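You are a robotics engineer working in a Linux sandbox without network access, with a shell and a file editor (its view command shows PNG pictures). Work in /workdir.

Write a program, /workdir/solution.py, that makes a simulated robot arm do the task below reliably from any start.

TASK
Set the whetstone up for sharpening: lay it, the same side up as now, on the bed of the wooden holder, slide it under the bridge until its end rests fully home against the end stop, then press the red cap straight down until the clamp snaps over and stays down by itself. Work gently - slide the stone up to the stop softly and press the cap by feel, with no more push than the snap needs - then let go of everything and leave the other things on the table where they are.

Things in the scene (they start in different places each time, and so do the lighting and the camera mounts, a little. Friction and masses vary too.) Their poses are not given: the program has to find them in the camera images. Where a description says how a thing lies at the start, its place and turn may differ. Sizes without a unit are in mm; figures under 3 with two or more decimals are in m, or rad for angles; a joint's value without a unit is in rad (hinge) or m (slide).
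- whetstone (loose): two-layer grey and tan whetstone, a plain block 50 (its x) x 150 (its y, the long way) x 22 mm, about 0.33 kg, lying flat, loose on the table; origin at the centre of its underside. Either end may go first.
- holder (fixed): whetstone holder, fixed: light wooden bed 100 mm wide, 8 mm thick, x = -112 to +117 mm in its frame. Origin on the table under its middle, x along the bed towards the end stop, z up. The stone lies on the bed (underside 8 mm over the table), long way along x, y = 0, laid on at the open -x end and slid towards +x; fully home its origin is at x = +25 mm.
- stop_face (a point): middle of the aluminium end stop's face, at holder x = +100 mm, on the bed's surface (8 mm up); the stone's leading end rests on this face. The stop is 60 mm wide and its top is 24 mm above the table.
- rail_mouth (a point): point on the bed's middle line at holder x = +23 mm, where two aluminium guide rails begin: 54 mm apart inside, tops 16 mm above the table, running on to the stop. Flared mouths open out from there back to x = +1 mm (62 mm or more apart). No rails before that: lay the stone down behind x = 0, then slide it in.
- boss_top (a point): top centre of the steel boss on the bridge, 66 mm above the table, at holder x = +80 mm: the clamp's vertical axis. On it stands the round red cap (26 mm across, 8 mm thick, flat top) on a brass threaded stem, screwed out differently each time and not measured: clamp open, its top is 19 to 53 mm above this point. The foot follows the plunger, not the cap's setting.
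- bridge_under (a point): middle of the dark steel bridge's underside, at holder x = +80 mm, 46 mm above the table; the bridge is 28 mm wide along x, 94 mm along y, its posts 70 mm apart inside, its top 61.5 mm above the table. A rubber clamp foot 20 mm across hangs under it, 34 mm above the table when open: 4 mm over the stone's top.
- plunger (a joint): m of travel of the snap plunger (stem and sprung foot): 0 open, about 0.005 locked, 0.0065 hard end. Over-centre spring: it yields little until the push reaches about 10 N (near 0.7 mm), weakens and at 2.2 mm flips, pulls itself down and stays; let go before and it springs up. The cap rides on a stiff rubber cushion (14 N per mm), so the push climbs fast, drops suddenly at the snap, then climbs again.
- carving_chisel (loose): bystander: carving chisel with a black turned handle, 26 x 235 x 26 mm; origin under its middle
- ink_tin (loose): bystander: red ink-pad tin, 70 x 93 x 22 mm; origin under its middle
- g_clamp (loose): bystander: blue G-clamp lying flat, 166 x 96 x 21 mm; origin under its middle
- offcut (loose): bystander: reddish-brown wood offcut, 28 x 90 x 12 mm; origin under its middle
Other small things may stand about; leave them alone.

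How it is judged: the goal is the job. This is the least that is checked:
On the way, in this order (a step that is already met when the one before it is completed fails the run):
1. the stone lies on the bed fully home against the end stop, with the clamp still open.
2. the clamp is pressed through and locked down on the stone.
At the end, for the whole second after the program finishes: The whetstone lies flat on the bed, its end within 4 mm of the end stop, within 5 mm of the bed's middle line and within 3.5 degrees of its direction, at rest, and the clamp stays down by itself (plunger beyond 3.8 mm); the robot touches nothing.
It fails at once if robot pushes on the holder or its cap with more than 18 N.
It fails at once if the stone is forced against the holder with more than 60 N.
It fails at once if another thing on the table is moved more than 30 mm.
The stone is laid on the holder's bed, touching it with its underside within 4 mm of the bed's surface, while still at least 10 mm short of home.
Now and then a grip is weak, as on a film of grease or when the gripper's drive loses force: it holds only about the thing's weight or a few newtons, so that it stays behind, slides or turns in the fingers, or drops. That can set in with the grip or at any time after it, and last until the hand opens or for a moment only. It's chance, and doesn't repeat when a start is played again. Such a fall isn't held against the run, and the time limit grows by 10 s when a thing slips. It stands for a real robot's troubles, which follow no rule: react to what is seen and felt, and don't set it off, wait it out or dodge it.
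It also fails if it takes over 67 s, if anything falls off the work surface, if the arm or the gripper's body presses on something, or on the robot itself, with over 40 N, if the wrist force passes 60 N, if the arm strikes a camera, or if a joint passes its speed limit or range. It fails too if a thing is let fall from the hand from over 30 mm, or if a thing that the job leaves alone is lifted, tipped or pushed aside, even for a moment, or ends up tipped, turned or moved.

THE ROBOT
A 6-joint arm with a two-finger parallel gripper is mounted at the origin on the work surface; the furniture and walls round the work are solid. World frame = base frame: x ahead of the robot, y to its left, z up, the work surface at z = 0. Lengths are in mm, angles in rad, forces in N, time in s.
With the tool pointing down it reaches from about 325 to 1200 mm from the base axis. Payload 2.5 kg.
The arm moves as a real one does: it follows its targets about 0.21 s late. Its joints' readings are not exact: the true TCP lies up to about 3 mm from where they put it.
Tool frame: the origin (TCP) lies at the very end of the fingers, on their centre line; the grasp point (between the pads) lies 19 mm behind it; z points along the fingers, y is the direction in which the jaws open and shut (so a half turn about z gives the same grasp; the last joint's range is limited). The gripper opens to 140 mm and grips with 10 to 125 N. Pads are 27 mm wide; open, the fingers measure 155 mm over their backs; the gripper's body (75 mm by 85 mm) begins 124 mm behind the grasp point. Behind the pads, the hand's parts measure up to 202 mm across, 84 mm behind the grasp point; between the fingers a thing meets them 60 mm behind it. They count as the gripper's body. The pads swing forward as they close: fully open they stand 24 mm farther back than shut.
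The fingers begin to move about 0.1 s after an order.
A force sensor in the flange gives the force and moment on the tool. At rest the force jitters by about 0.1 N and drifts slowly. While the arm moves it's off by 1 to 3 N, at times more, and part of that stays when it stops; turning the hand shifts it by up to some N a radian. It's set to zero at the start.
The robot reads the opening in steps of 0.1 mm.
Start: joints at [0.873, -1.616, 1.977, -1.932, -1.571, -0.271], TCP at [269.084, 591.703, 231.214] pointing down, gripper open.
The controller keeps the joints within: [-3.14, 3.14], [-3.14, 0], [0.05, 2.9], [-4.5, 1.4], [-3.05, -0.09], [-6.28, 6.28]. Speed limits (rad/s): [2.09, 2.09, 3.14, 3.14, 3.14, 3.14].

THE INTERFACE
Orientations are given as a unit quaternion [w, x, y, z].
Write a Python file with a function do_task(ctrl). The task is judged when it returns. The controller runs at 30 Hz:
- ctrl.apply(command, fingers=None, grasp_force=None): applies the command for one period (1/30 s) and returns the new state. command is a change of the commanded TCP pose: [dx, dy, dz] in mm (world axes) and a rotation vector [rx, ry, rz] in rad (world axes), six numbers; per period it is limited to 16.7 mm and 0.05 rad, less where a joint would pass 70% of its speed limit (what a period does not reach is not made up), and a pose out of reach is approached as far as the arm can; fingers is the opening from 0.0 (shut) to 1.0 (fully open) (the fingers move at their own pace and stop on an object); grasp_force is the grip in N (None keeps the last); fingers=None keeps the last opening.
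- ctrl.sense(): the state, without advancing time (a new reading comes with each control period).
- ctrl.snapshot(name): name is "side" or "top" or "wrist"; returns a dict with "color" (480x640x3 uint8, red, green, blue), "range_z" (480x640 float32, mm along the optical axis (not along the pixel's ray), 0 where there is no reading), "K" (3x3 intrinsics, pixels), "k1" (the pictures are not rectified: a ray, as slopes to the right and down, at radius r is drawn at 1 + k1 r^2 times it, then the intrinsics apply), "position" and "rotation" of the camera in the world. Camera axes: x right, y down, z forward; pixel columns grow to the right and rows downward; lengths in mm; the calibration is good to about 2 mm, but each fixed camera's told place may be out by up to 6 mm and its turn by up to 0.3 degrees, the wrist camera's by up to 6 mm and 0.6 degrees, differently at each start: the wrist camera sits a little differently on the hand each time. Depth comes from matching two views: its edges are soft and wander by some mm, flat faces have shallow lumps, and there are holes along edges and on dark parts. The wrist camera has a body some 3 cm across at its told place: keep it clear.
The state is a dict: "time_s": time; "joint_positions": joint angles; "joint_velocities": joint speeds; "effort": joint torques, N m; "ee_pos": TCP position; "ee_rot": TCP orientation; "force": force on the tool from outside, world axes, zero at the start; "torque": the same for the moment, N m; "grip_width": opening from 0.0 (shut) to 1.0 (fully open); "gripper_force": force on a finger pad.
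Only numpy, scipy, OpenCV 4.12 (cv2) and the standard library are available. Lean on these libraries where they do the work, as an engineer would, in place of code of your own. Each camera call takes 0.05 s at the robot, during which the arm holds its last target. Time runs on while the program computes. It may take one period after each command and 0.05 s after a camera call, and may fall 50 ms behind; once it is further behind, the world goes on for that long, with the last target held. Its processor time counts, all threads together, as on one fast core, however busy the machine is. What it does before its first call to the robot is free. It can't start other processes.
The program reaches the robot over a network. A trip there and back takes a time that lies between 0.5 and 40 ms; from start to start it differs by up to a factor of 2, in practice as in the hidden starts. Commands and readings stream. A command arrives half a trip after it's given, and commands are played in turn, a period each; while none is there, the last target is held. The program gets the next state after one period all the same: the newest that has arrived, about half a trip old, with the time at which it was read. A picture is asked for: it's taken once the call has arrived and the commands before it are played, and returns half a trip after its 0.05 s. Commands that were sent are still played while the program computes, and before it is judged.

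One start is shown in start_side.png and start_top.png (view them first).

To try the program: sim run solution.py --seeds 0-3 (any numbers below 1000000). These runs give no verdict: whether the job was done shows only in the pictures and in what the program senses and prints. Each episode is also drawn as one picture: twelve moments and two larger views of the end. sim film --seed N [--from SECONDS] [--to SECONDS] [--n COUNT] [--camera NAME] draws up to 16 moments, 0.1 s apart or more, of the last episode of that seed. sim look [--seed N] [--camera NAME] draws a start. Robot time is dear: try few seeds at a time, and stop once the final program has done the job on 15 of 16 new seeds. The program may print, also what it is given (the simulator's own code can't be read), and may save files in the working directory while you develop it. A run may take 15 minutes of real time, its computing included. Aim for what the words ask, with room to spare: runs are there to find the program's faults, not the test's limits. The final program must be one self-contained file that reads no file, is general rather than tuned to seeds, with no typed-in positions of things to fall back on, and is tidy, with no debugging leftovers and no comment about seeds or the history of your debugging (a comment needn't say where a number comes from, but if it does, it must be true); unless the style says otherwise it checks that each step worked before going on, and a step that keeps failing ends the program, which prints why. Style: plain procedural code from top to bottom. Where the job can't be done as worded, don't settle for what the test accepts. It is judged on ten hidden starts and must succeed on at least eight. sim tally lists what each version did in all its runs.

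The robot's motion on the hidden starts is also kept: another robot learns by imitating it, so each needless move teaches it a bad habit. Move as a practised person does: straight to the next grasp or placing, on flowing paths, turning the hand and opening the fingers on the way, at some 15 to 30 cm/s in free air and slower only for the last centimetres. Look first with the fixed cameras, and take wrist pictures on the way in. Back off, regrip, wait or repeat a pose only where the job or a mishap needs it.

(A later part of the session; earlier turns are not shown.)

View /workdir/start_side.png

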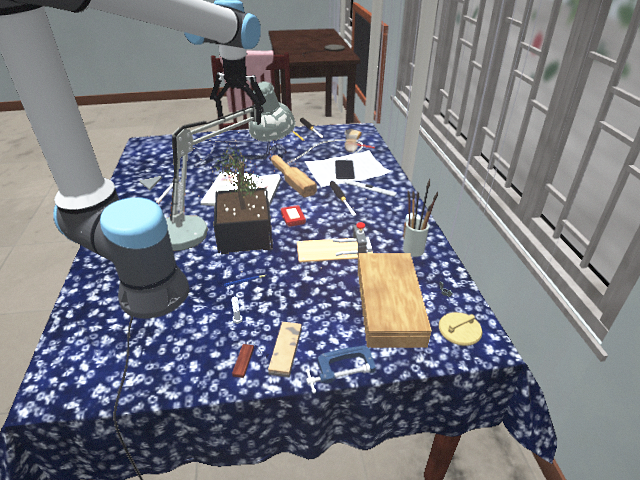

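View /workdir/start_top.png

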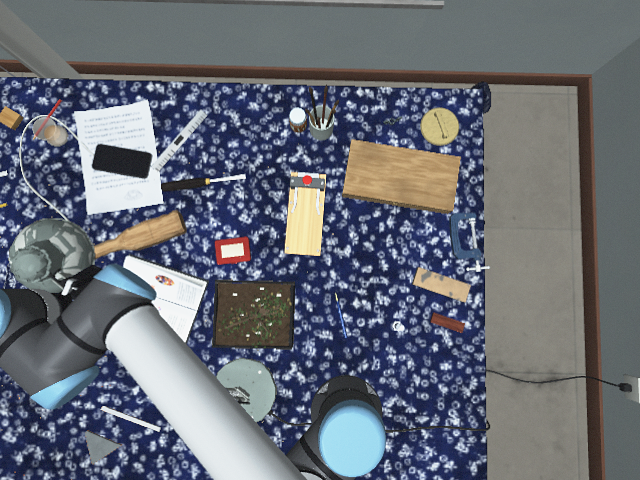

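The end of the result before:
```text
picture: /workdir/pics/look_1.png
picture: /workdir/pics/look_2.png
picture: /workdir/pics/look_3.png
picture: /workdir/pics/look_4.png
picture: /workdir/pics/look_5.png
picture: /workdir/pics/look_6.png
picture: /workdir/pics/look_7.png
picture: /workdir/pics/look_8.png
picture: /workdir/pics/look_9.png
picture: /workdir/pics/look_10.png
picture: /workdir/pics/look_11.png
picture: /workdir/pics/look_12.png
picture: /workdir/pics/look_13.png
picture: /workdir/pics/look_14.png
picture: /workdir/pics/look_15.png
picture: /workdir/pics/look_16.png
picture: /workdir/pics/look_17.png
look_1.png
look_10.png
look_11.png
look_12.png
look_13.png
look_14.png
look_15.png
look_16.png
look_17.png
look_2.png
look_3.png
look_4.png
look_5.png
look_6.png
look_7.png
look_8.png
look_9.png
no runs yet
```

```bash
cd /workdir; python3 -c "
import cv2,numpy as np
for n,o in (('top',1),('side',2)):
    im=[cv2.imread(f'pics/look_{2*i+o}.png') for i in range(8)]
    print(im[0].shape)
    cv2.imwrite(f'm_{n}.png',np.vstack([np.hstack(im[i:i+2]) for i in range(0,8,2)]))
"
```

View /workdir/m_top.png

View /workdir/m_side.png

View /workdir/pics/look_17.png

```text
(480, 640, 3)
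(480, 640, 3)
```

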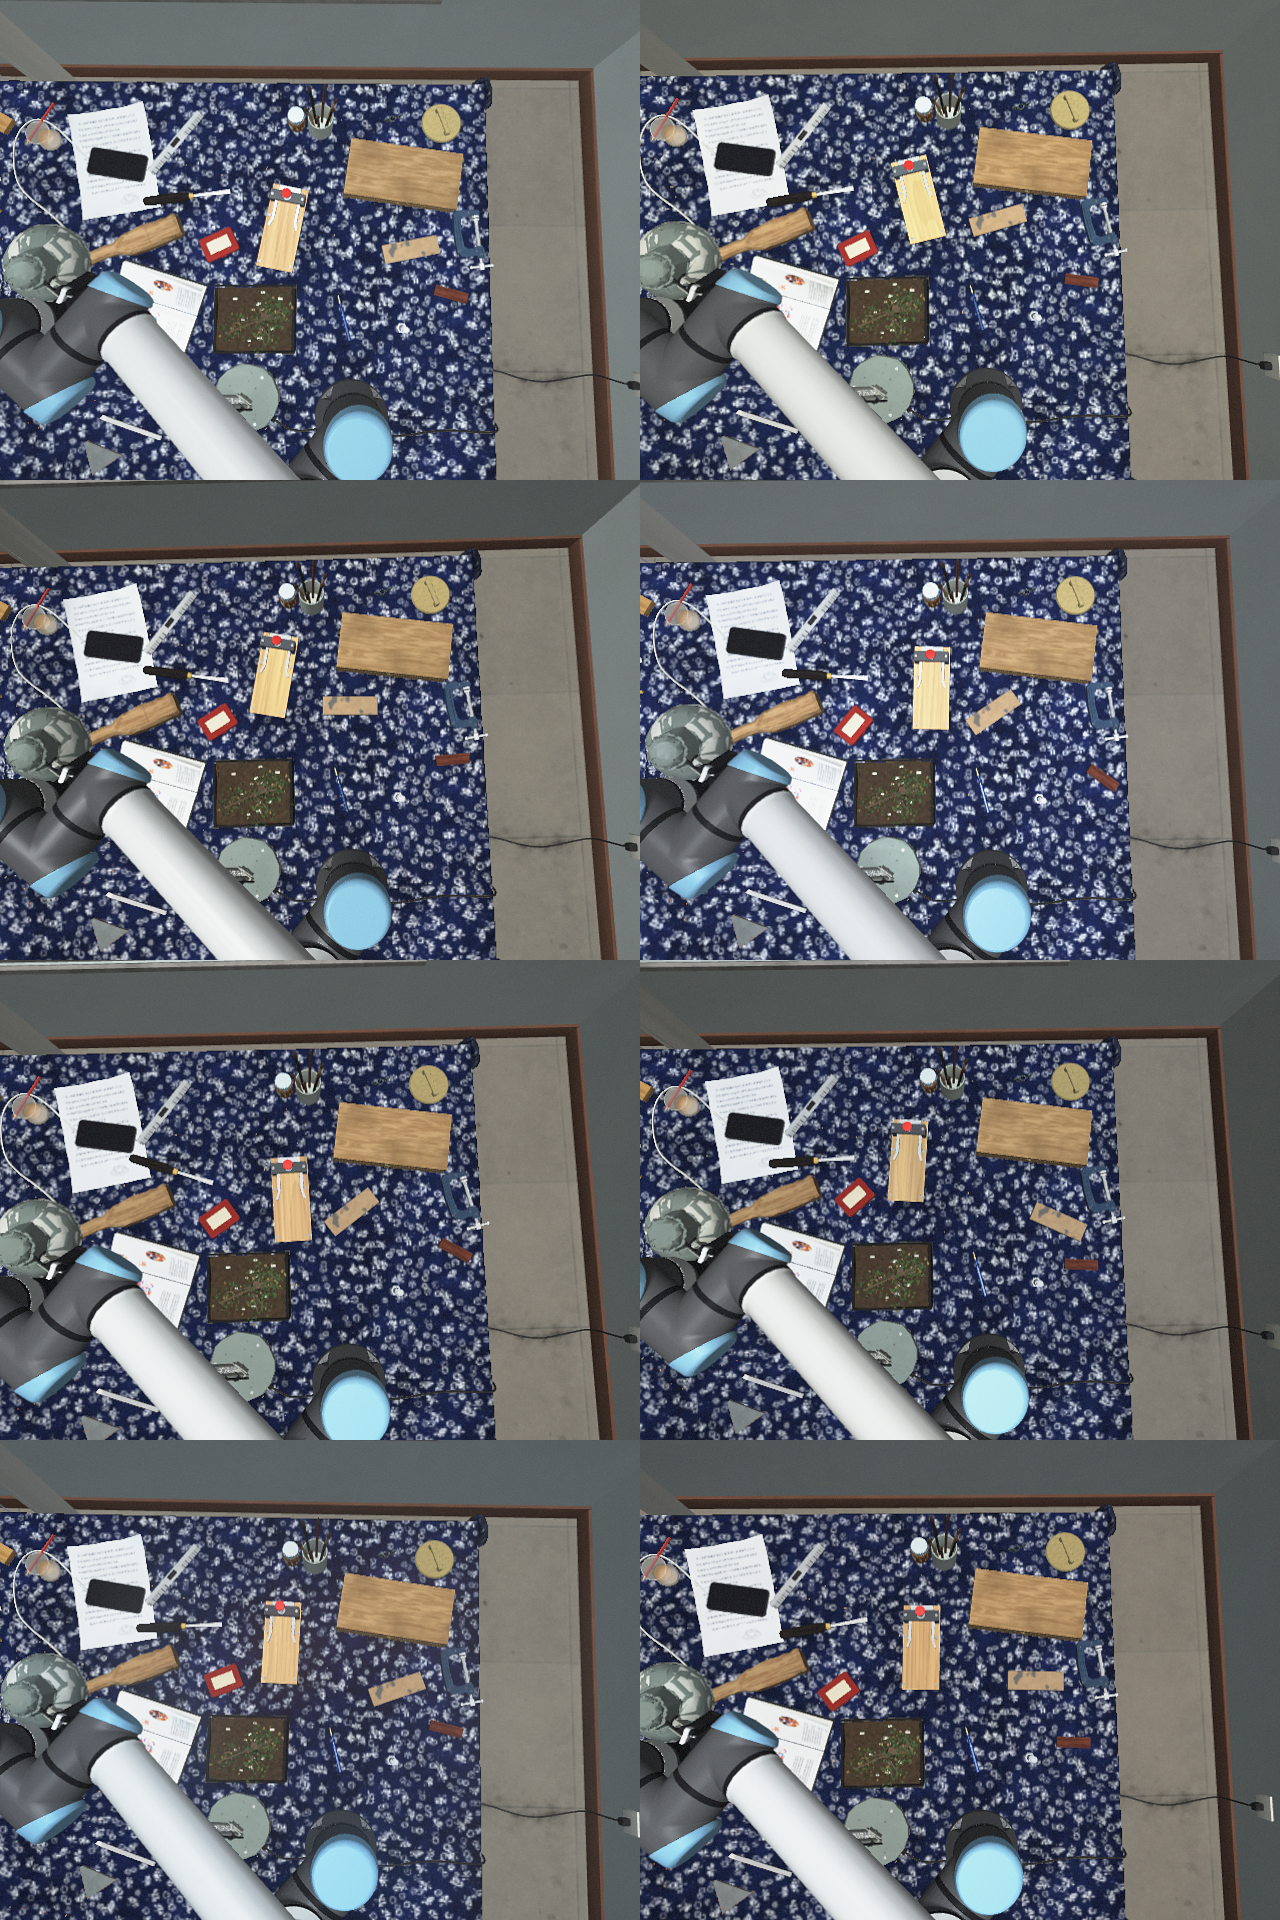

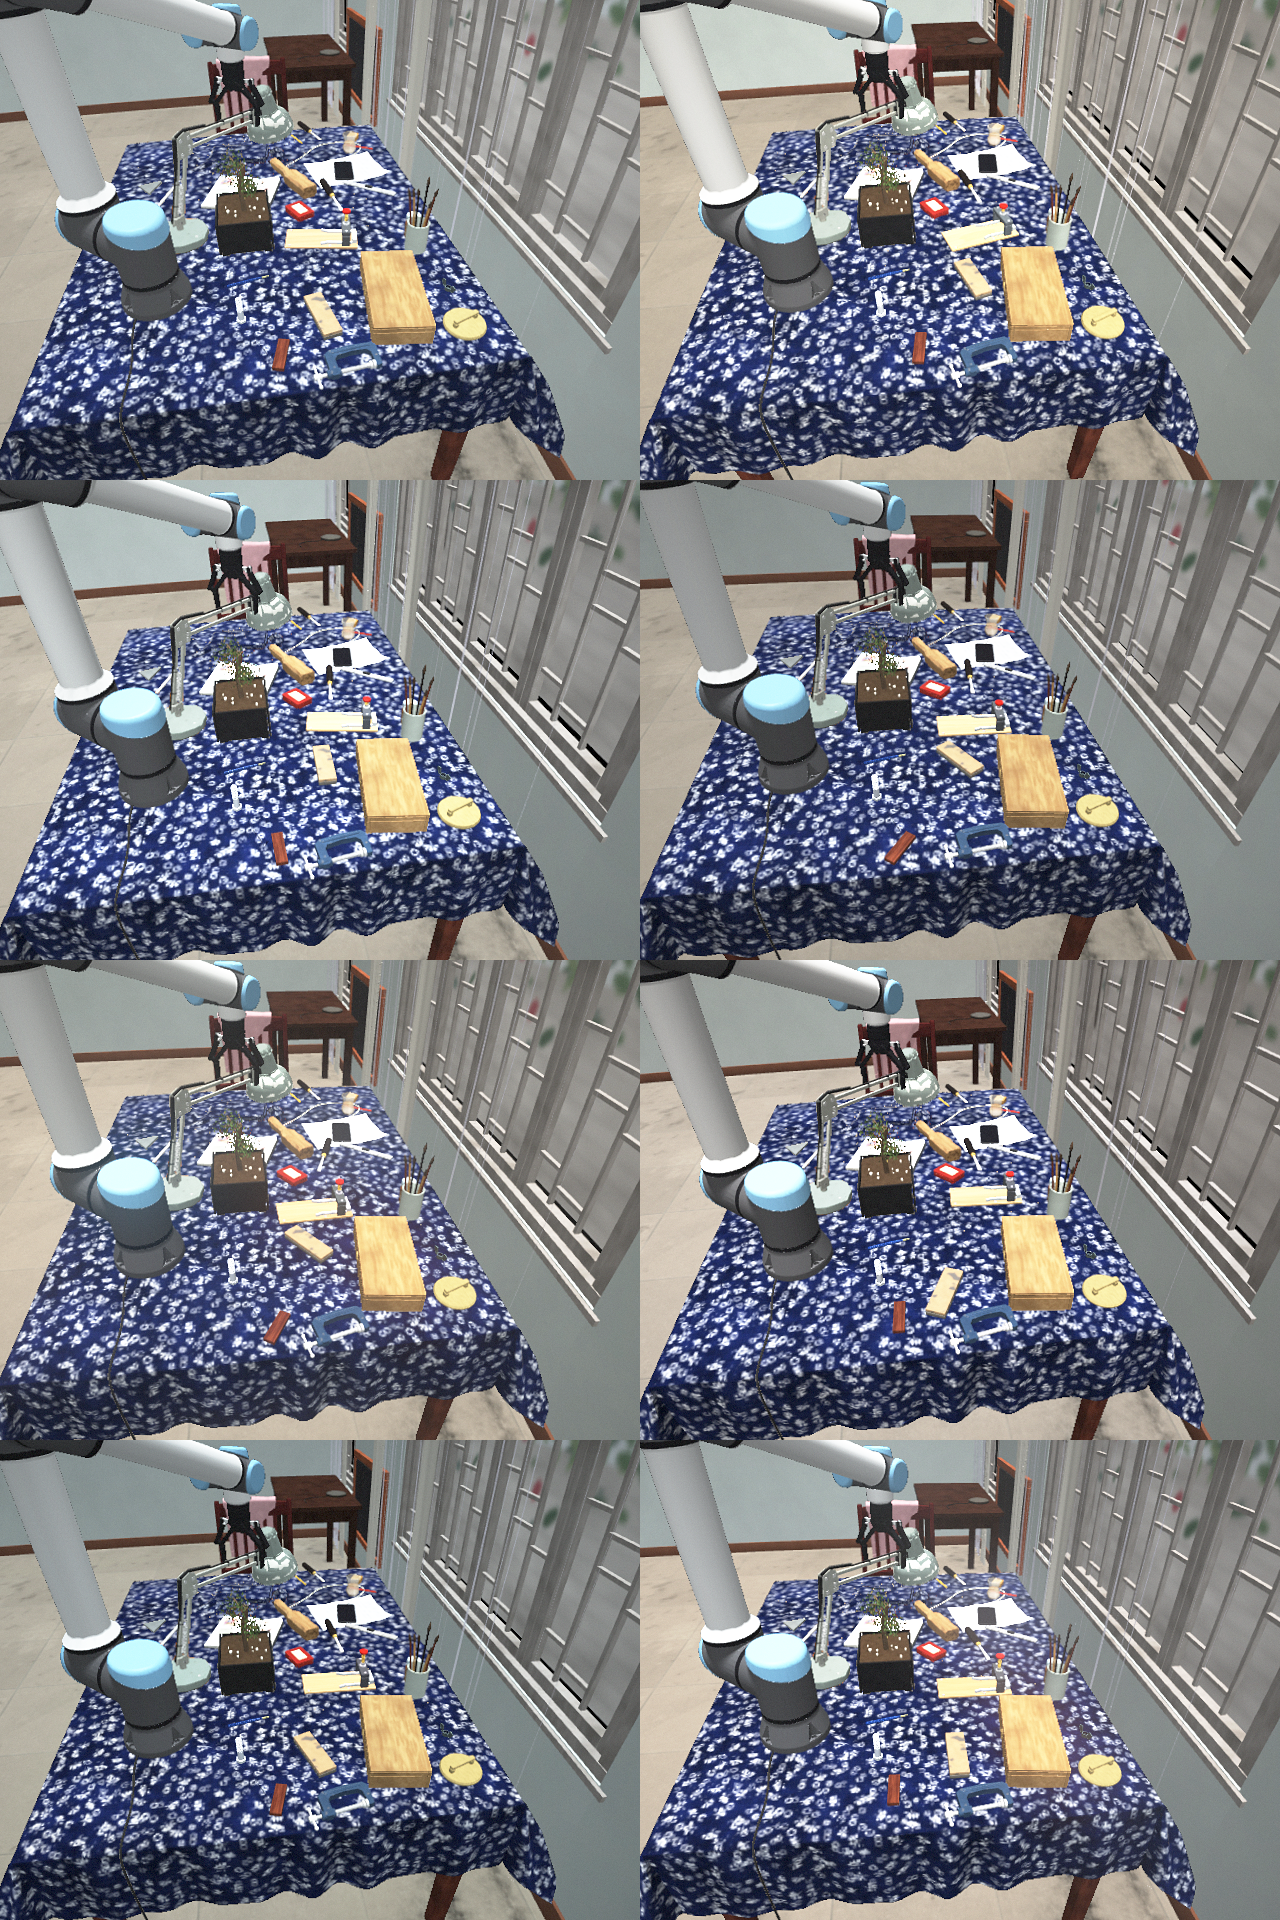

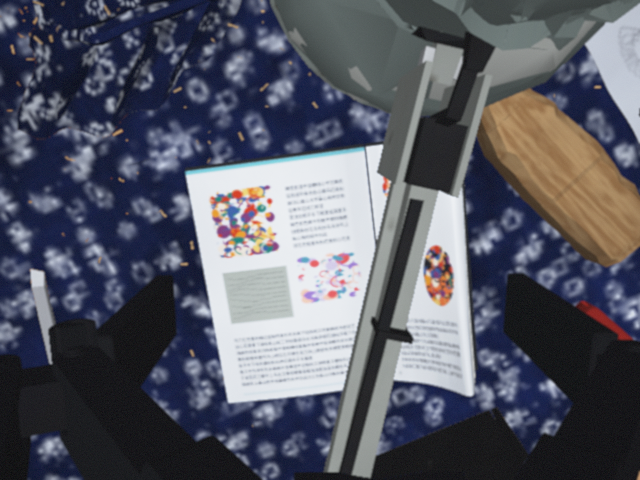

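```bash
cd /workdir; mkdir -p d; cat > grab.py <<'E'
import pickle,time,os
import numpy as np
def do_task(ctrl):
    s=ctrl.sense(); print(s)
    d={n:ctrl.snapshot(n) for n in ('top','side','wrist')}
    d['top2']=ctrl.snapshot('top')
    d['s']=s
    for n in ('top','side','wrist'): print(n,{k:np.round(v,3).tolist() for k,v in d[n].items() if k not in('color','range_z')})
    pickle.dump(d,open('/workdir/d/start_%d.pk'%len([f for f in os.listdir('/workdir/d') if f.startswith('start')]),'wb'))
E
sim run grab.py --seeds 0; sim run grab.py --seeds 1 | tail -5;  sim run grab.py --seeds 4 | tail -5; ls d
```

```text
seed 0: ran (1.57 s)
  peaks (forces smoothed over 0.04 s; joint_speed as a share of its limit): {'wrist_N': 0.03, 'joint_speed': 0.0}
  printed:
    {'time_s': 0.0, 'joint_positions': array([ 0.87298726, -1.61630694,  1.97742419, -1.93189509, -1.57079945,
           -0.27103325]), 'joint_velocities': array([ 1.30369130e-03, -8.89932494e-04, -2.48646465e-03, -2.03004958e-03,
           -1.77695829e-03, -2.02913044e-05]), 'effort': array([ 1.68457116e-02, -4.01673473e+01, -4.46393033e+01, -4.27027747e+00,
            2.01135551e-03,  7.96919564e-03]), 'ee_pos': array([269.08132858, 591.68716423, 231.2015476 ]), 'ee_rot': array([ 4.23068524e-06,  8.40814478e-01,  5.41323392e-01, -8.36647948e-06]), 'force': array([0., 0., 0.]), 'torque': array([-9.02385122e-05, -1.26968470e-03,  7.68045477e-04]), 'gripper_force': 0.0, 'grip_width': 1.0002785714285716}
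    top {'K': [[507.71, 0.0, 317.463], [0.0, 507.71, 234.104], [0.0, 0.0, 1.0]], 'k1': 0.008, 'position': [338.046, 92.506, 1377.178], 'rotation': [-0.036, 0.707, -0.705, 0.037]}
    side {'K': [[450.482, 0.0, 315.263], [0.0, 450.482, 244.776], [0.0, 0.0, 1.0]], 'k1': -0.06, 'position': [299.3, -979.22, 841.991], 'rotation': [-0.452, 0.888, -0.077, 0.028]}
    wrist {'K': [[489.262, 0.0, 315.067], [0.0, 489.262, 235.575], [0.0, 0.0, 1.0]], 'k1': 0.017, 'position': [287.892, 657.979, 455.721], 'rotation': [0.099, 0.972, -0.211, -0.021]}
1 run
            2.44434434e-02,  1.87531204e-02]), 'ee_pos': array([269.0827831 , 591.70641425, 231.20862355]), 'ee_rot': array([-1.23050956e-06,  8.40821360e-01,  5.41312702e-01,  1.86253293e-06]), 'force': array([0., 0., 0.]), 'torque': array([0.01471637, 0.00981035, 0.00554529]), 'gripper_force': 0.0, 'grip_width': 1.0002785714285716}
    top {'K': [[507.71, 0.0, 317.463], [0.0, 507.71, 234.104], [0.0, 0.0, 1.0]], 'k1': 0.008, 'position': [337.822, 81.815, 1372.694], 'rotation': [0.026, -0.7, 0.713, -0.03]}
    side {'K': [[450.482, 0.0, 315.263], [0.0, 450.482, 244.776], [0.0, 0.0, 1.0]], 'k1': -0.06, 'position': [316.882, -974.229, 865.193], 'rotation': [-0.438, 0.896, -0.066, 0.027]}
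    wrist {'K': [[489.262, 0.0, 315.067], [0.0, 489.262, 235.575], [0.0, 0.0, 1.0]], 'k1': 0.017, 'position': [287.895, 657.977, 455.73], 'rotation': [0.099, 0.972, -0.211, -0.021]}
1 run
           -1.43010693e-02, -1.12592820e-02]), 'ee_pos': array([269.07205134, 591.69897508, 231.20161827]), 'ee_rot': array([ 1.79692437e-06,  8.40817884e-01,  5.41318100e-01, -1.33274154e-05]), 'force': array([0., 0., 0.]), 'torque': array([ 0.00205516, -0.00384382,  0.01798722]), 'gripper_force': 0.0, 'grip_width': 1.0002785714285716}
    top {'K': [[507.71, 0.0, 317.463], [0.0, 507.71, 234.104], [0.0, 0.0, 1.0]], 'k1': 0.008, 'position': [339.706, 81.013, 1369.22], 'rotation': [0.036, -0.695, 0.717, -0.04]}
    side {'K': [[450.482, 0.0, 315.263], [0.0, 450.482, 244.776], [0.0, 0.0, 1.0]], 'k1': -0.06, 'position': [306.847, -972.947, 866.315], 'rotation': [-0.445, 0.893, -0.061, 0.04]}
    wrist {'K': [[489.262, 0.0, 315.067], [0.0, 489.262, 235.575], [0.0, 0.0, 1.0]], 'k1': 0.017, 'position': [287.899, 657.978, 455.731], 'rotation': [0.099, 0.972, -0.211, -0.021]}
1 run
start_0.pk
start_1.pk
start_2.pk
```

```bash
cd /workdir; cat > u.py <<'E'
import pickle,numpy as np,cv2
from scipy.spatial.transform import Rotation as R
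def rot(q): return R.from_quat(q,scalar_first=True)
def cloud(s):
    v,u=np.mgrid[:480,:640]
    K=s['K']; p=cv2.undistortPoints(np.stack([u,v],-1).reshape(-1,1,2).astype(np.float32),K,np.array([s['k1'],0,0,0])).reshape(480,640,2)
    z=s['range_z']; P=np.dstack([p*z[...,None],z])
    W=P@rot(s['rotation']).as_matrix().T+s['position']; W[z<=0]=np.nan
    return W
E
python3 -c "
import matplotlib; print(matplotlib.__version__)"
cat > a.py <<'E'
from u import *
d=pickle.load(open('d/start_0.pk','rb'))
ims=[]
for n in ('top','side','wrist'):
    W=cloud(d[n]); ok=np.isfinite(W[...,2]); P=W[ok]
    P=P[(P[:,2]<700)]
    H=np.full((600,700),-50.)
    i=((1000-P[:,0])/2).astype(int); j=((900-P[:,1])/2).astype(int)
    m=(i>=0)&(i<600)&(j>=0)&(j<700)
    np.maximum.at(H,(i[m],j[m]),P[m,2]); H=cv2.dilate(H,np.ones((2,2)))
    im=cv2.applyColorMap(np.clip((H+10)/460*255,0,255).astype(np.uint8),cv2.COLORMAP_TURBO)
    for x in range(-200,1001,200): cv2.line(im,(0,(1000-x)//2),(700,(1000-x)//2),(128,128,128)); cv2.putText(im,str(x),(0,(1000-x)//2),0,.4,(255,255,255))
    for y in range(-400,901,200): cv2.line(im,((900-y)//2,0),((900-y)//2,600),(128,128,128)); cv2.putText(im,str(y),((900-y)//2,12),0,.4,(255,255,255))
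    cv2.circle(im,(int((900-591)/2),int((1000-269)/2)),4,(255,255,255))
    ims.append(im)
    if n=='top':
        h=cv2.applyColorMap(np.clip((np.nan_to_num(W[...,2],nan=-20)+20)/100*255,0,255).astype(np.uint8),cv2.COLORMAP_TURBO)
        hh=cv2.resize(h[90:390,200:550],None,fx=2,fy=2,interpolation=0)
cv2.imwrite('o.png',np.vstack([np.hstack(ims[:2]),np.hstack([ims[2],hh])]))
s=d['s']; Rt=rot(s['ee_rot']); print(Rt.as_matrix().round(3)); print(Rt.inv().apply(d['wrist']['position']-s['ee_pos']), (Rt.inv()*rot(d['wrist']['rotation'])).as_matrix().round(3))
print(np.nanstd(d['top']['range_z'][200:260,330:380]-d['top2']['range_z'][200:260,330:380]))
E
python3 a.py
```

View /workdir/o.png

```text
[[ 0.414  0.91  -0.   ]
 [ 0.91  -0.414 -0.   ]
 [-0.    -0.    -1.   ]]
[  68.12806339  -10.317578   -224.52079169] [[ 0.    -0.979 -0.202]
 [ 1.     0.     0.   ]
 [-0.    -0.202  0.979]]
128.37288
Traceback (most recent call last):
  File "<string>", line 2, in <module>
    import matplotlib; print(matplotlib.__version__)
    ^^^^^^^^^^^^^^^^^
ModuleNotFoundError: No module named 'matplotlib'
```

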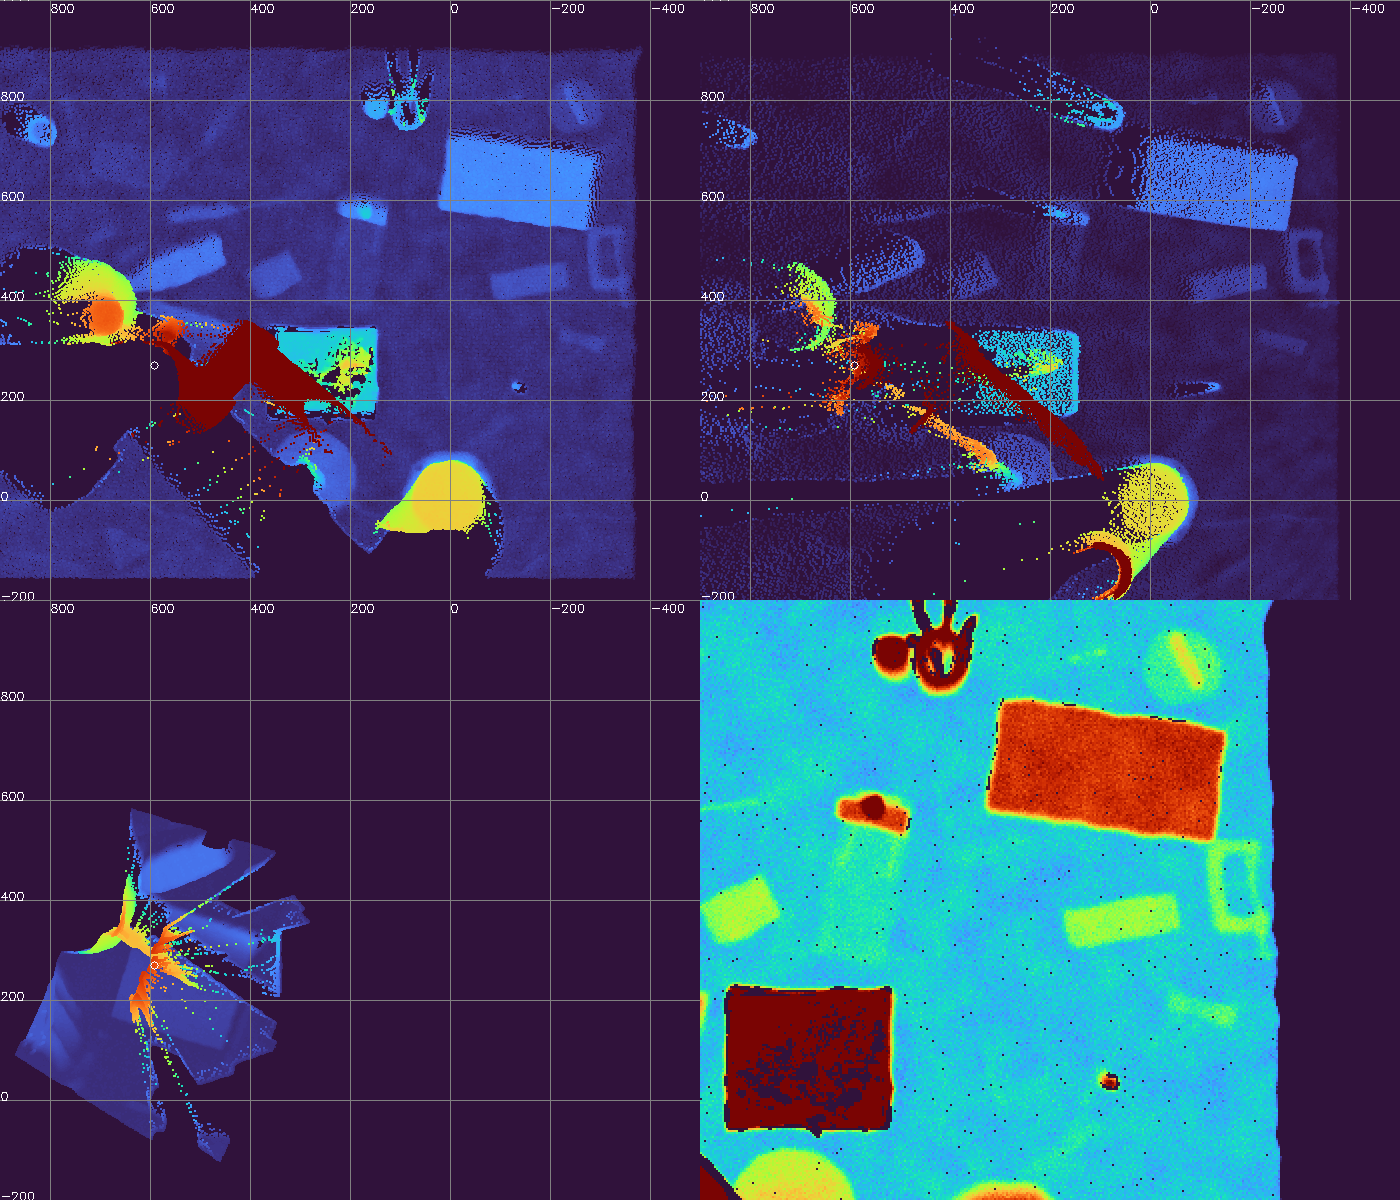

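```bash
cd /workdir; cat > a.py <<'E'
from u import *
d=pickle.load(open('d/start_0.pk','rb'))
a=cv2.resize(d['side']['color'][20:200,150:330,::-1],(720,720),interpolation=cv2.INTER_CUBIC)
W=cloud(d['wrist'])
h=cv2.applyColorMap(np.clip((np.nan_to_num(W[...,2],nan=-20)-200)/200*255,0,255).astype(np.uint8),cv2.COLORMAP_TURBO)
for (u,v) in [(350,460),(365,400),(385,330),(400,260),(415,200),(440,150),(450,80),(400,50),(330,30),(550,30),(160,300),(520,300),(450,450),(80,350),(200,460)]:
    print(u,v,W[v,u].round(), rot(d['s']['ee_rot']).inv().apply(W[v,u]-d['s']['ee_pos']).round()); cv2.circle(h,(u,v),3,(255,255,255))
o=np.zeros((960,1360,3),np.uint8); o[:720,:720]=a; o[:480,720:]=h; o[480:,720:]=d['wrist']['color'][...,::-1]
cv2.imwrite('o.png',o)
E
python3 a.py
```

View /workdir/o.png

```text
350 460 [253. 552. 304.] [-43.   2. -73.]
365 400 [266. 569. 301.] [-22.   7. -70.]
385 330 [283. 590. 301.] [  4.  13. -70.]
400 260 [297. 609. 297.] [ 27.  18. -66.]
415 200 [309. 625. 295.] [ 47.  23. -64.]
440 150 [323. 637. 294.] [ 63.  30. -63.]
450 80 [341. 655. 269.] [ 88.  39. -38.]
400 50 [334. 675. 240.] [103.  25.  -9.]
330 30 [312. 696. 226.] [113.  -4.   5.]
550 30 [351. 657. 327.] [ 93.  48. -95.]
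160 300 [209. 626. 278.] [  7. -69. -47.]
520 300 [335. 566. 271.] [  4.  71. -39.]
450 450 [nan nan nan] [nan nan nan]
80 350 [205. 632. 330.] [ 10. -75. -99.]
200 460 [248. 617. 383.] [  15.  -30. -151.]
```

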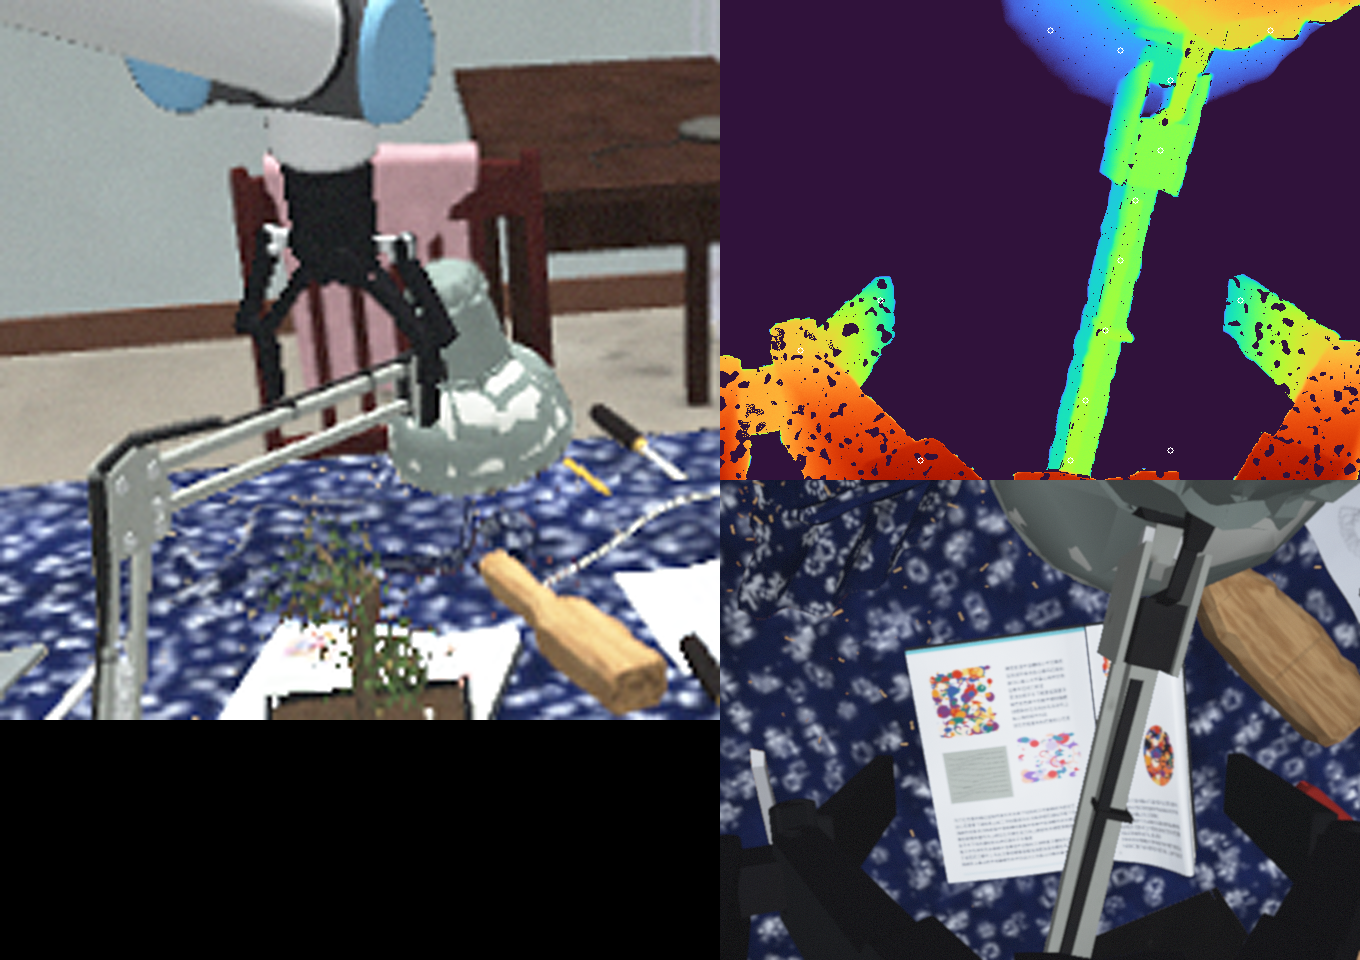

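```bash
cd /workdir; cat > a.py <<'E'
from u import *
import time
rows=[]
for k in range(3):
    d=pickle.load(open(f'd/start_{k}.pk','rb'))
    s=d['top']; W=cloud(s)
    m=(np.abs(W[...,2])<12)&(W[...,0]>100)&(W[...,0]<800)&(np.abs(W[...,1])<330)
    A=np.c_[W[m][:,:2],np.ones(m.sum())]; c=np.linalg.lstsq(A,W[m][:,2],rcond=None)[0]; print('plane',c,np.std(A@c-W[m][:,2]))
    h=W[...,2]-W[...,:2]@c[:2]-c[2]
    col=s['color'].astype(int); warm=col[...,0]-col[...,2]
    for nm,mask in (('bed',(warm>25)&(h<16)),('stone',(warm>5)&(h>12)&(h<32)),('pot',(h>90)&(h<160))):
        mask=cv2.morphologyEx(mask.astype(np.uint8),cv2.MORPH_CLOSE,np.ones((3,3)))
        n,l,st,_=cv2.connectedComponentsWithStats(mask)
        for i in range(1,n):
            if st[i,4]>300:
                P=W[(l==i)&np.isfinite(h)]
                r=cv2.minAreaRect(P[:,:2].astype(np.float32)); print(k,nm,np.round(r[0]),np.round(r[1]),round(r[2],1),np.nanmedian(h[l==i]).round(1),np.median(col[l==i],0))
    rows.append(np.hstack([cv2.resize(s['color'][140:340,200:480,::-1],(672,480),interpolation=cv2.INTER_CUBIC),np.clip(d['wrist']['color'][...,::-1]*3.,0,255).astype(np.uint8)]))
cv2.imwrite('o.png',np.vstack(rows))
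E
python3 a.py
```

View /workdir/o.png

```text
plane [-3.67009216e-04  8.45199137e-04  7.19423350e+00] 2.9086555910727596
0 bed [ 946. -337.] [2720. 1326.] 52.9 -674.0 [74. 56. 47.]
0 bed [ 792. -249.] [107. 107.] 12.5 11.0 [198. 183. 127.]
0 bed [499. 186.] [100. 229.] 78.9 6.3 [237. 209. 156.]
0 bed [ 321. -265.] [91. 27.] 74.9 10.9 [114.  66.  55.]
0 stone [ 792. -249.] [98. 99.] 4.3 14.7 [197. 183. 127.]
0 stone [450. 353.] [69. 94.] 25.2 21.6 [181.  62.  57.]
0 stone [ 440. -159.] [ 50. 152.] 11.5 20.8 [204. 177. 139.]
0 pot [260. 247.] [169. 203.] 0.0 111.8 [77. 65. 53.]
0 pot [52. 10.] [ 54. 143.] 9.5 123.1 [51. 53. 54.]
plane [ 0.00140427  0.00461328 -1.3998002 ] 4.186483772325026
1 bed [ 913. -354.] [2780. 1366.] 52.1 -660.7 [106.  75.  60.]
1 bed [ 787. -244.] [106. 109.] 45.2 9.8 [202.  186.  125.5]
1 bed [525. 175.] [189. 101.] 13.0 6.5 [243. 225. 159.]
1 bed [ 316. -257.] [93. 28.] 81.2 9.6 [114.  64.  52.]
1 stone [ 781. -233.] [97. 81.] 31.4 15.0 [202. 185. 125.]
1 stone [481. -36.] [ 51. 151.] 17.0 19.4 [211. 180. 137.]
1 stone [450. 584.] [ 73. 251.] 21.0 27.3 [149. 120.  86.]
1 stone [412. 341.] [69. 94.] 25.6 19.7 [176.  59.  54.]
1 pot [251. 255.] [171. 205.] 0.0 111.4 [77. 65. 51.]
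1 pot [37.  9.] [ 72. 166.] 2.3 125.2 [48. 48. 49.]
plane [ 1.30589212e-03  2.11070360e-03 -2.17201856e+00] 4.270167697476404
2 bed [420.  50.] [2198. 1661.] 89.5 -659.3 [106.  76.  61.]
2 bed [ 784. -247.] [108. 108.] 54.2 8.2 [178. 162. 111.]
2 bed [455. 143.] [185.  99.] 1.7 6.4 [222. 186. 134.]
2 bed [430. 338.] [71. 95.] 34.3 14.1 [153.  49.  45.]
2 bed [ 325. -293.] [91. 29.] 57.7 8.8 [101.  57.  47.]
2 stone [ 782. -247.] [87. 62.] 28.0 14.9 [178. 162. 112.]
2 stone [436. -19.] [ 49. 149.] 34.0 19.5 [189. 161. 124.]
2 stone [427. 334.] [66. 93.] 35.5 20.1 [156.  52.  48.]
2 pot [250. 252.] [203. 167.] 89.6 110.5 [74. 61. 48.]
2 pot [44. 10.] [ 58. 150.] 4.9 126.8 [39. 40. 41.]
```

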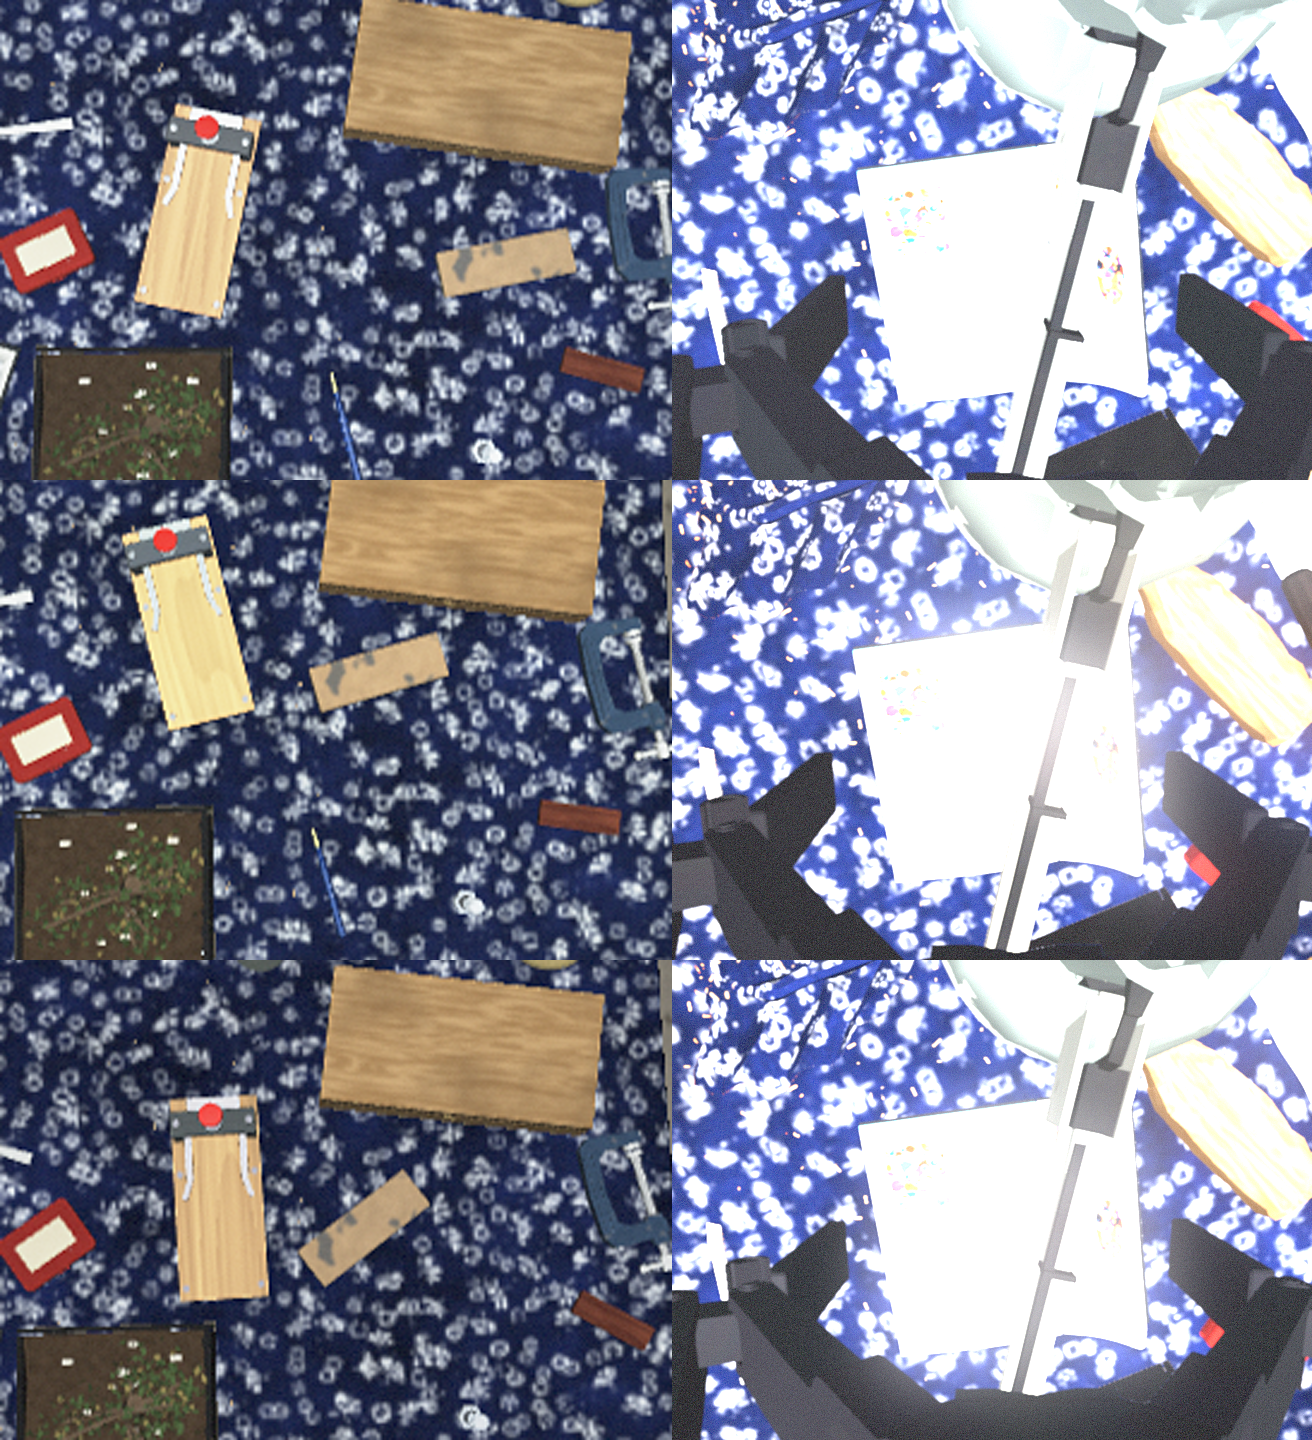

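```bash
cd /workdir; rm pics/*; for s in $(seq 8 47); do sim look --seed $s --camera top; done > l.txt; python3 -c "
import cv2,numpy as np
fs=[l.split()[1] for l in open('l.txt')]
im=[cv2.imread(f)[130:345,200:490].copy() for f in fs]
for i,a in enumerate(im): cv2.putText(a,str(i+8),(2,14),0,.6,(0,255,255),2)
cv2.imwrite('o.png',np.vstack([np.hstack(im[i:i+5]) for i in range(0,40,5)]))
"
```

View /workdir/o.png

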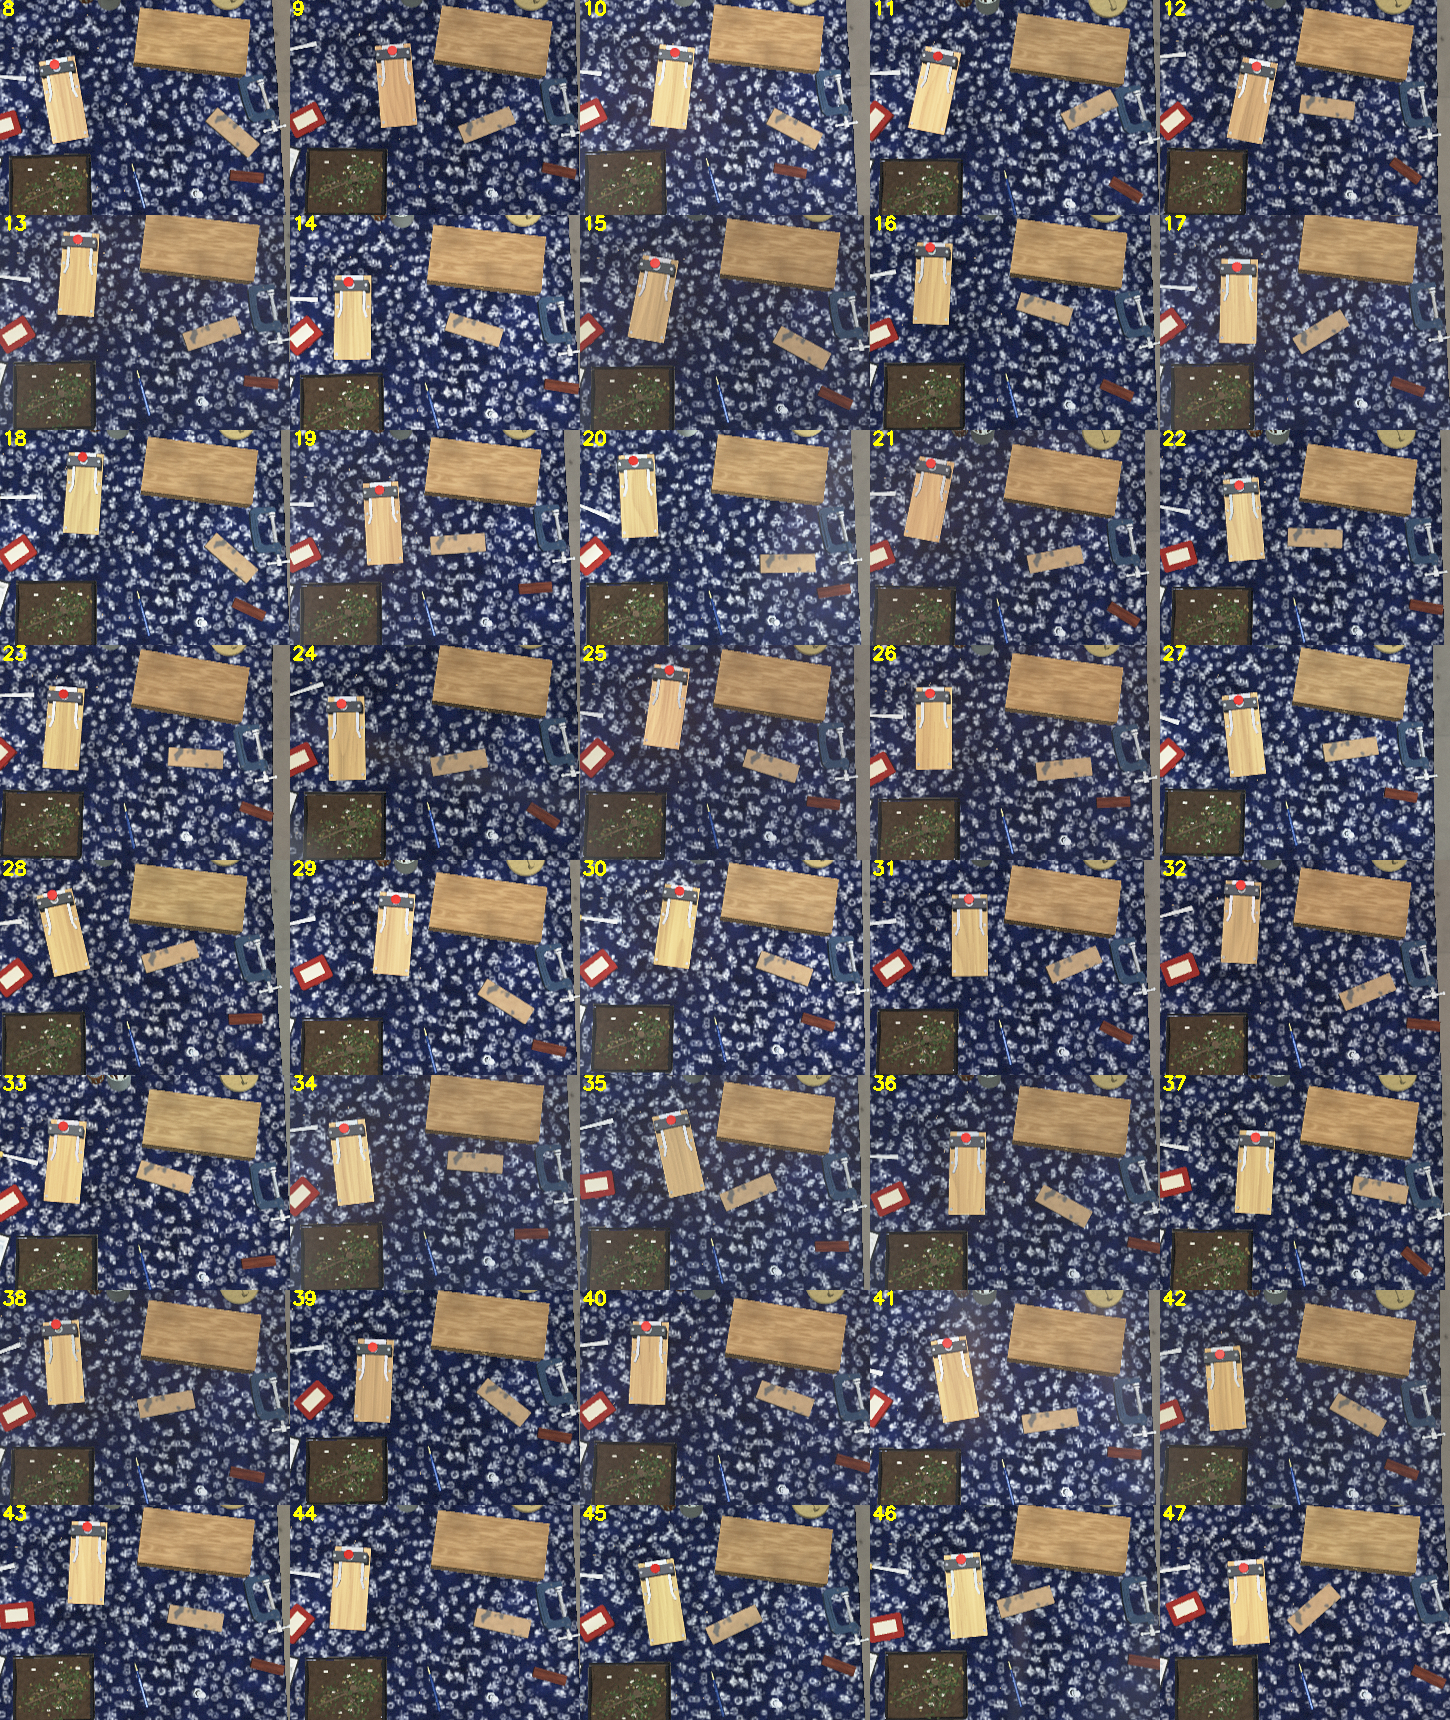

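```bash
cd /workdir; cat > ex.py <<'E'
import pickle,os
import numpy as np,cv2
from scipy.spatial.transform import Rotation as R
def rot(q): return R.from_quat(q,scalar_first=True)
def cloud(s):
    v,u=np.mgrid[:480,:640]
    K=s['K']; p=np.dstack([(u-K[0,2])/K[0,0],(v-K[1,2])/K[1,1]]); p=p/(1+s['k1']*(p**2).sum(2,keepdims=True))
    z=s['range_z']; P=np.dstack([p*z[...,None],z])
    W=P@rot(s['rotation']).as_matrix().T+s['position']; W[z<=0]=np.nan
    return W
def rects(mask,W):
    mask=cv2.morphologyEx(mask.astype(np.uint8),cv2.MORPH_CLOSE,np.ones((3,3)))
    n,l,st,_=cv2.connectedComponentsWithStats(mask)
    for i in range(1,n):
        if 300<st[i,4]<60000:
            P=W[(l==i)&np.isfinite(W[...,2])]
            c,(a,b),t=cv2.minAreaRect(P[:,:2].astype(np.float32))
            if a<b: a,b,t=b,a,t+90
            yield np.array(c),a,b,np.radians((t+90)%180-90)
def down(h): return R.from_euler('z',h)*R.from_euler('x',np.pi)
def do_task(ctrl):
    L=[];S={}
    def snap(k,n='wrist'): S[k]=ctrl.snapshot(n); S[k]['st']=ctrl.sense(); return S[k]
    s=snap('top','top'); snap('start'); W=cloud(s)
    m=(np.abs(W[...,2])<12)&(W[...,0]>100)&(W[...,0]<800)&(np.abs(W[...,1])<330)
    h=W[...,2]-np.median(W[m][:,2]); col=s['color'].astype(int); warm=col[...,0]-col[...,2]
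    st=min(rects((warm>5)&(h>12)&(h<32),W),key=lambda r:abs(r[1]-150)+abs(r[2]-50))
    bed=min(rects((warm>25)&(h<16)&(h>-10),W),key=lambda r:min(abs(r[1]-229),abs(r[1]-187))+abs(r[2]-100))
    ux=np.array([np.cos(bed[3]),np.sin(bed[3])]); o=bed[0]+ux*(112-bed[1]/2); print(st,bed,o)
    s0=ctrl.sense(); C=dict(p=s0['ee_pos'].copy(),r=rot(s0['ee_rot']))
    def step(p,r,**k):
        s=ctrl.apply(np.r_[p-C['p'],(r*C['r'].inv()).as_rotvec()],**k); C['p']=p;C['r']=r
        L.append(np.r_[s['time_s'],p,s['ee_pos'],s['force'],s['torque'],s['grip_width']*140,s['gripper_force']]); return s
    def move(p,r,T,at=None,**k):
        p0,r0=C['p'],C['r']; n=int(T*30); rv=(r*r0.inv()).as_rotvec()
        for i in range(1,n+1):
            t=i/n; u=t*t*(3-2*t); step(p0+(np.array(p)-p0)*u,R.from_rotvec(rv*u)*r0,**k)
            if at and i==int(n*.6): snap(at)
    def wait(n,**k):
        for i in range(n): s=step(C['p'],C['r'],**k)
        return s
    def touch(d,v,thr,mx):
        f0=wait(8)['force']; d=np.array(d)
        for i in range(int(mx/v*30)):
            s=step(C['p']+d*v/30,C['r'])
            if -(s['force']-f0)@d>thr: print('touch',round(s['time_s'],2),s['ee_pos'].round(2),C['p'].round(2)); break
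        s=wait(10); print(' after',(s['force']-f0).round(2),s['ee_pos'].round(2))
    try:
        move(C['p']+[0,0,115],C['r'],.9)
        move([430,100,346],down(st[3]),2.2,at='fly',fingers=.5)
        move([*st[0],110],C['r'],1.6,at='moving'); wait(12); s=snap('hover')
        W=cloud(s); col=s['color'].astype(int); warm=col[...,0]-col[...,2]
        s2=min(rects((warm>5)&(W[...,2]>10)&(W[...,2]<36),W),key=lambda r:np.linalg.norm(r[0]-st[0])); print(s2)
        move([*s2[0],8],C['r'],1); touch([0,0,-1],5,3,18)
        move([*s2[0],10],C['r'],.4); wait(8); snap('pre')
        wait(25,fingers=0.2,grasp_force=60); snap('grip')
        move([*s2[0],45],C['r'],.6); wait(10); snap('lift')
        move([*(o-ux*55),45],down(bed[3]),2.,at='carry'); wait(12); snap('over'); snap('side','side')
        move([*(o-ux*55),27],C['r'],.5); touch([0,0,-1],5,3,14); snap('laid')
    finally:
        S['L']=np.array(L); S['o']=(o,bed[3])
        pickle.dump(S,open('/workdir/d/ex_%d.pk'%len([f for f in os.listdir('/workdir/d') if f.startswith('ex')]),'wb'))
E
sim run ex.py --seeds 1
```

```text
seed 1: ran (17.89 s)
  peaks (forces smoothed over 0.04 s; joint_speed as a share of its limit): {'wrist_N': 55.54, 'joint_speed': 0.37}
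  printed:
    (array([481.85455322, -35.33190918]), 150.4043731689453, 51.56243896484375, np.float64(-1.2905961603389808)) (array([524.52990723, 174.51239014]), 188.8148193359375, 100.57136535644531, np.float64(0.22669584535189466)) [541.67237973 178.46648562]
    (array([492.13616943, -38.48979187]), 157.0504608154297, 53.60322952270508, np.float64(-1.302996354361851))
    touch 9.16 [492.21 -38.49  -3.2 ] [492.14 -38.49  -4.33]
     after [-22.58  10.17  48.83] [492.52 -38.54  -3.47]
    touch 16.18 [487.96 166.11  24.5 ] [488.08 166.1   23.5 ]
     after [-1.73 -0.6   4.12] [488.02 166.09  23.54]
seed 1 drawn, picture: /workdir/pics/film_4_1.png
1 run
```

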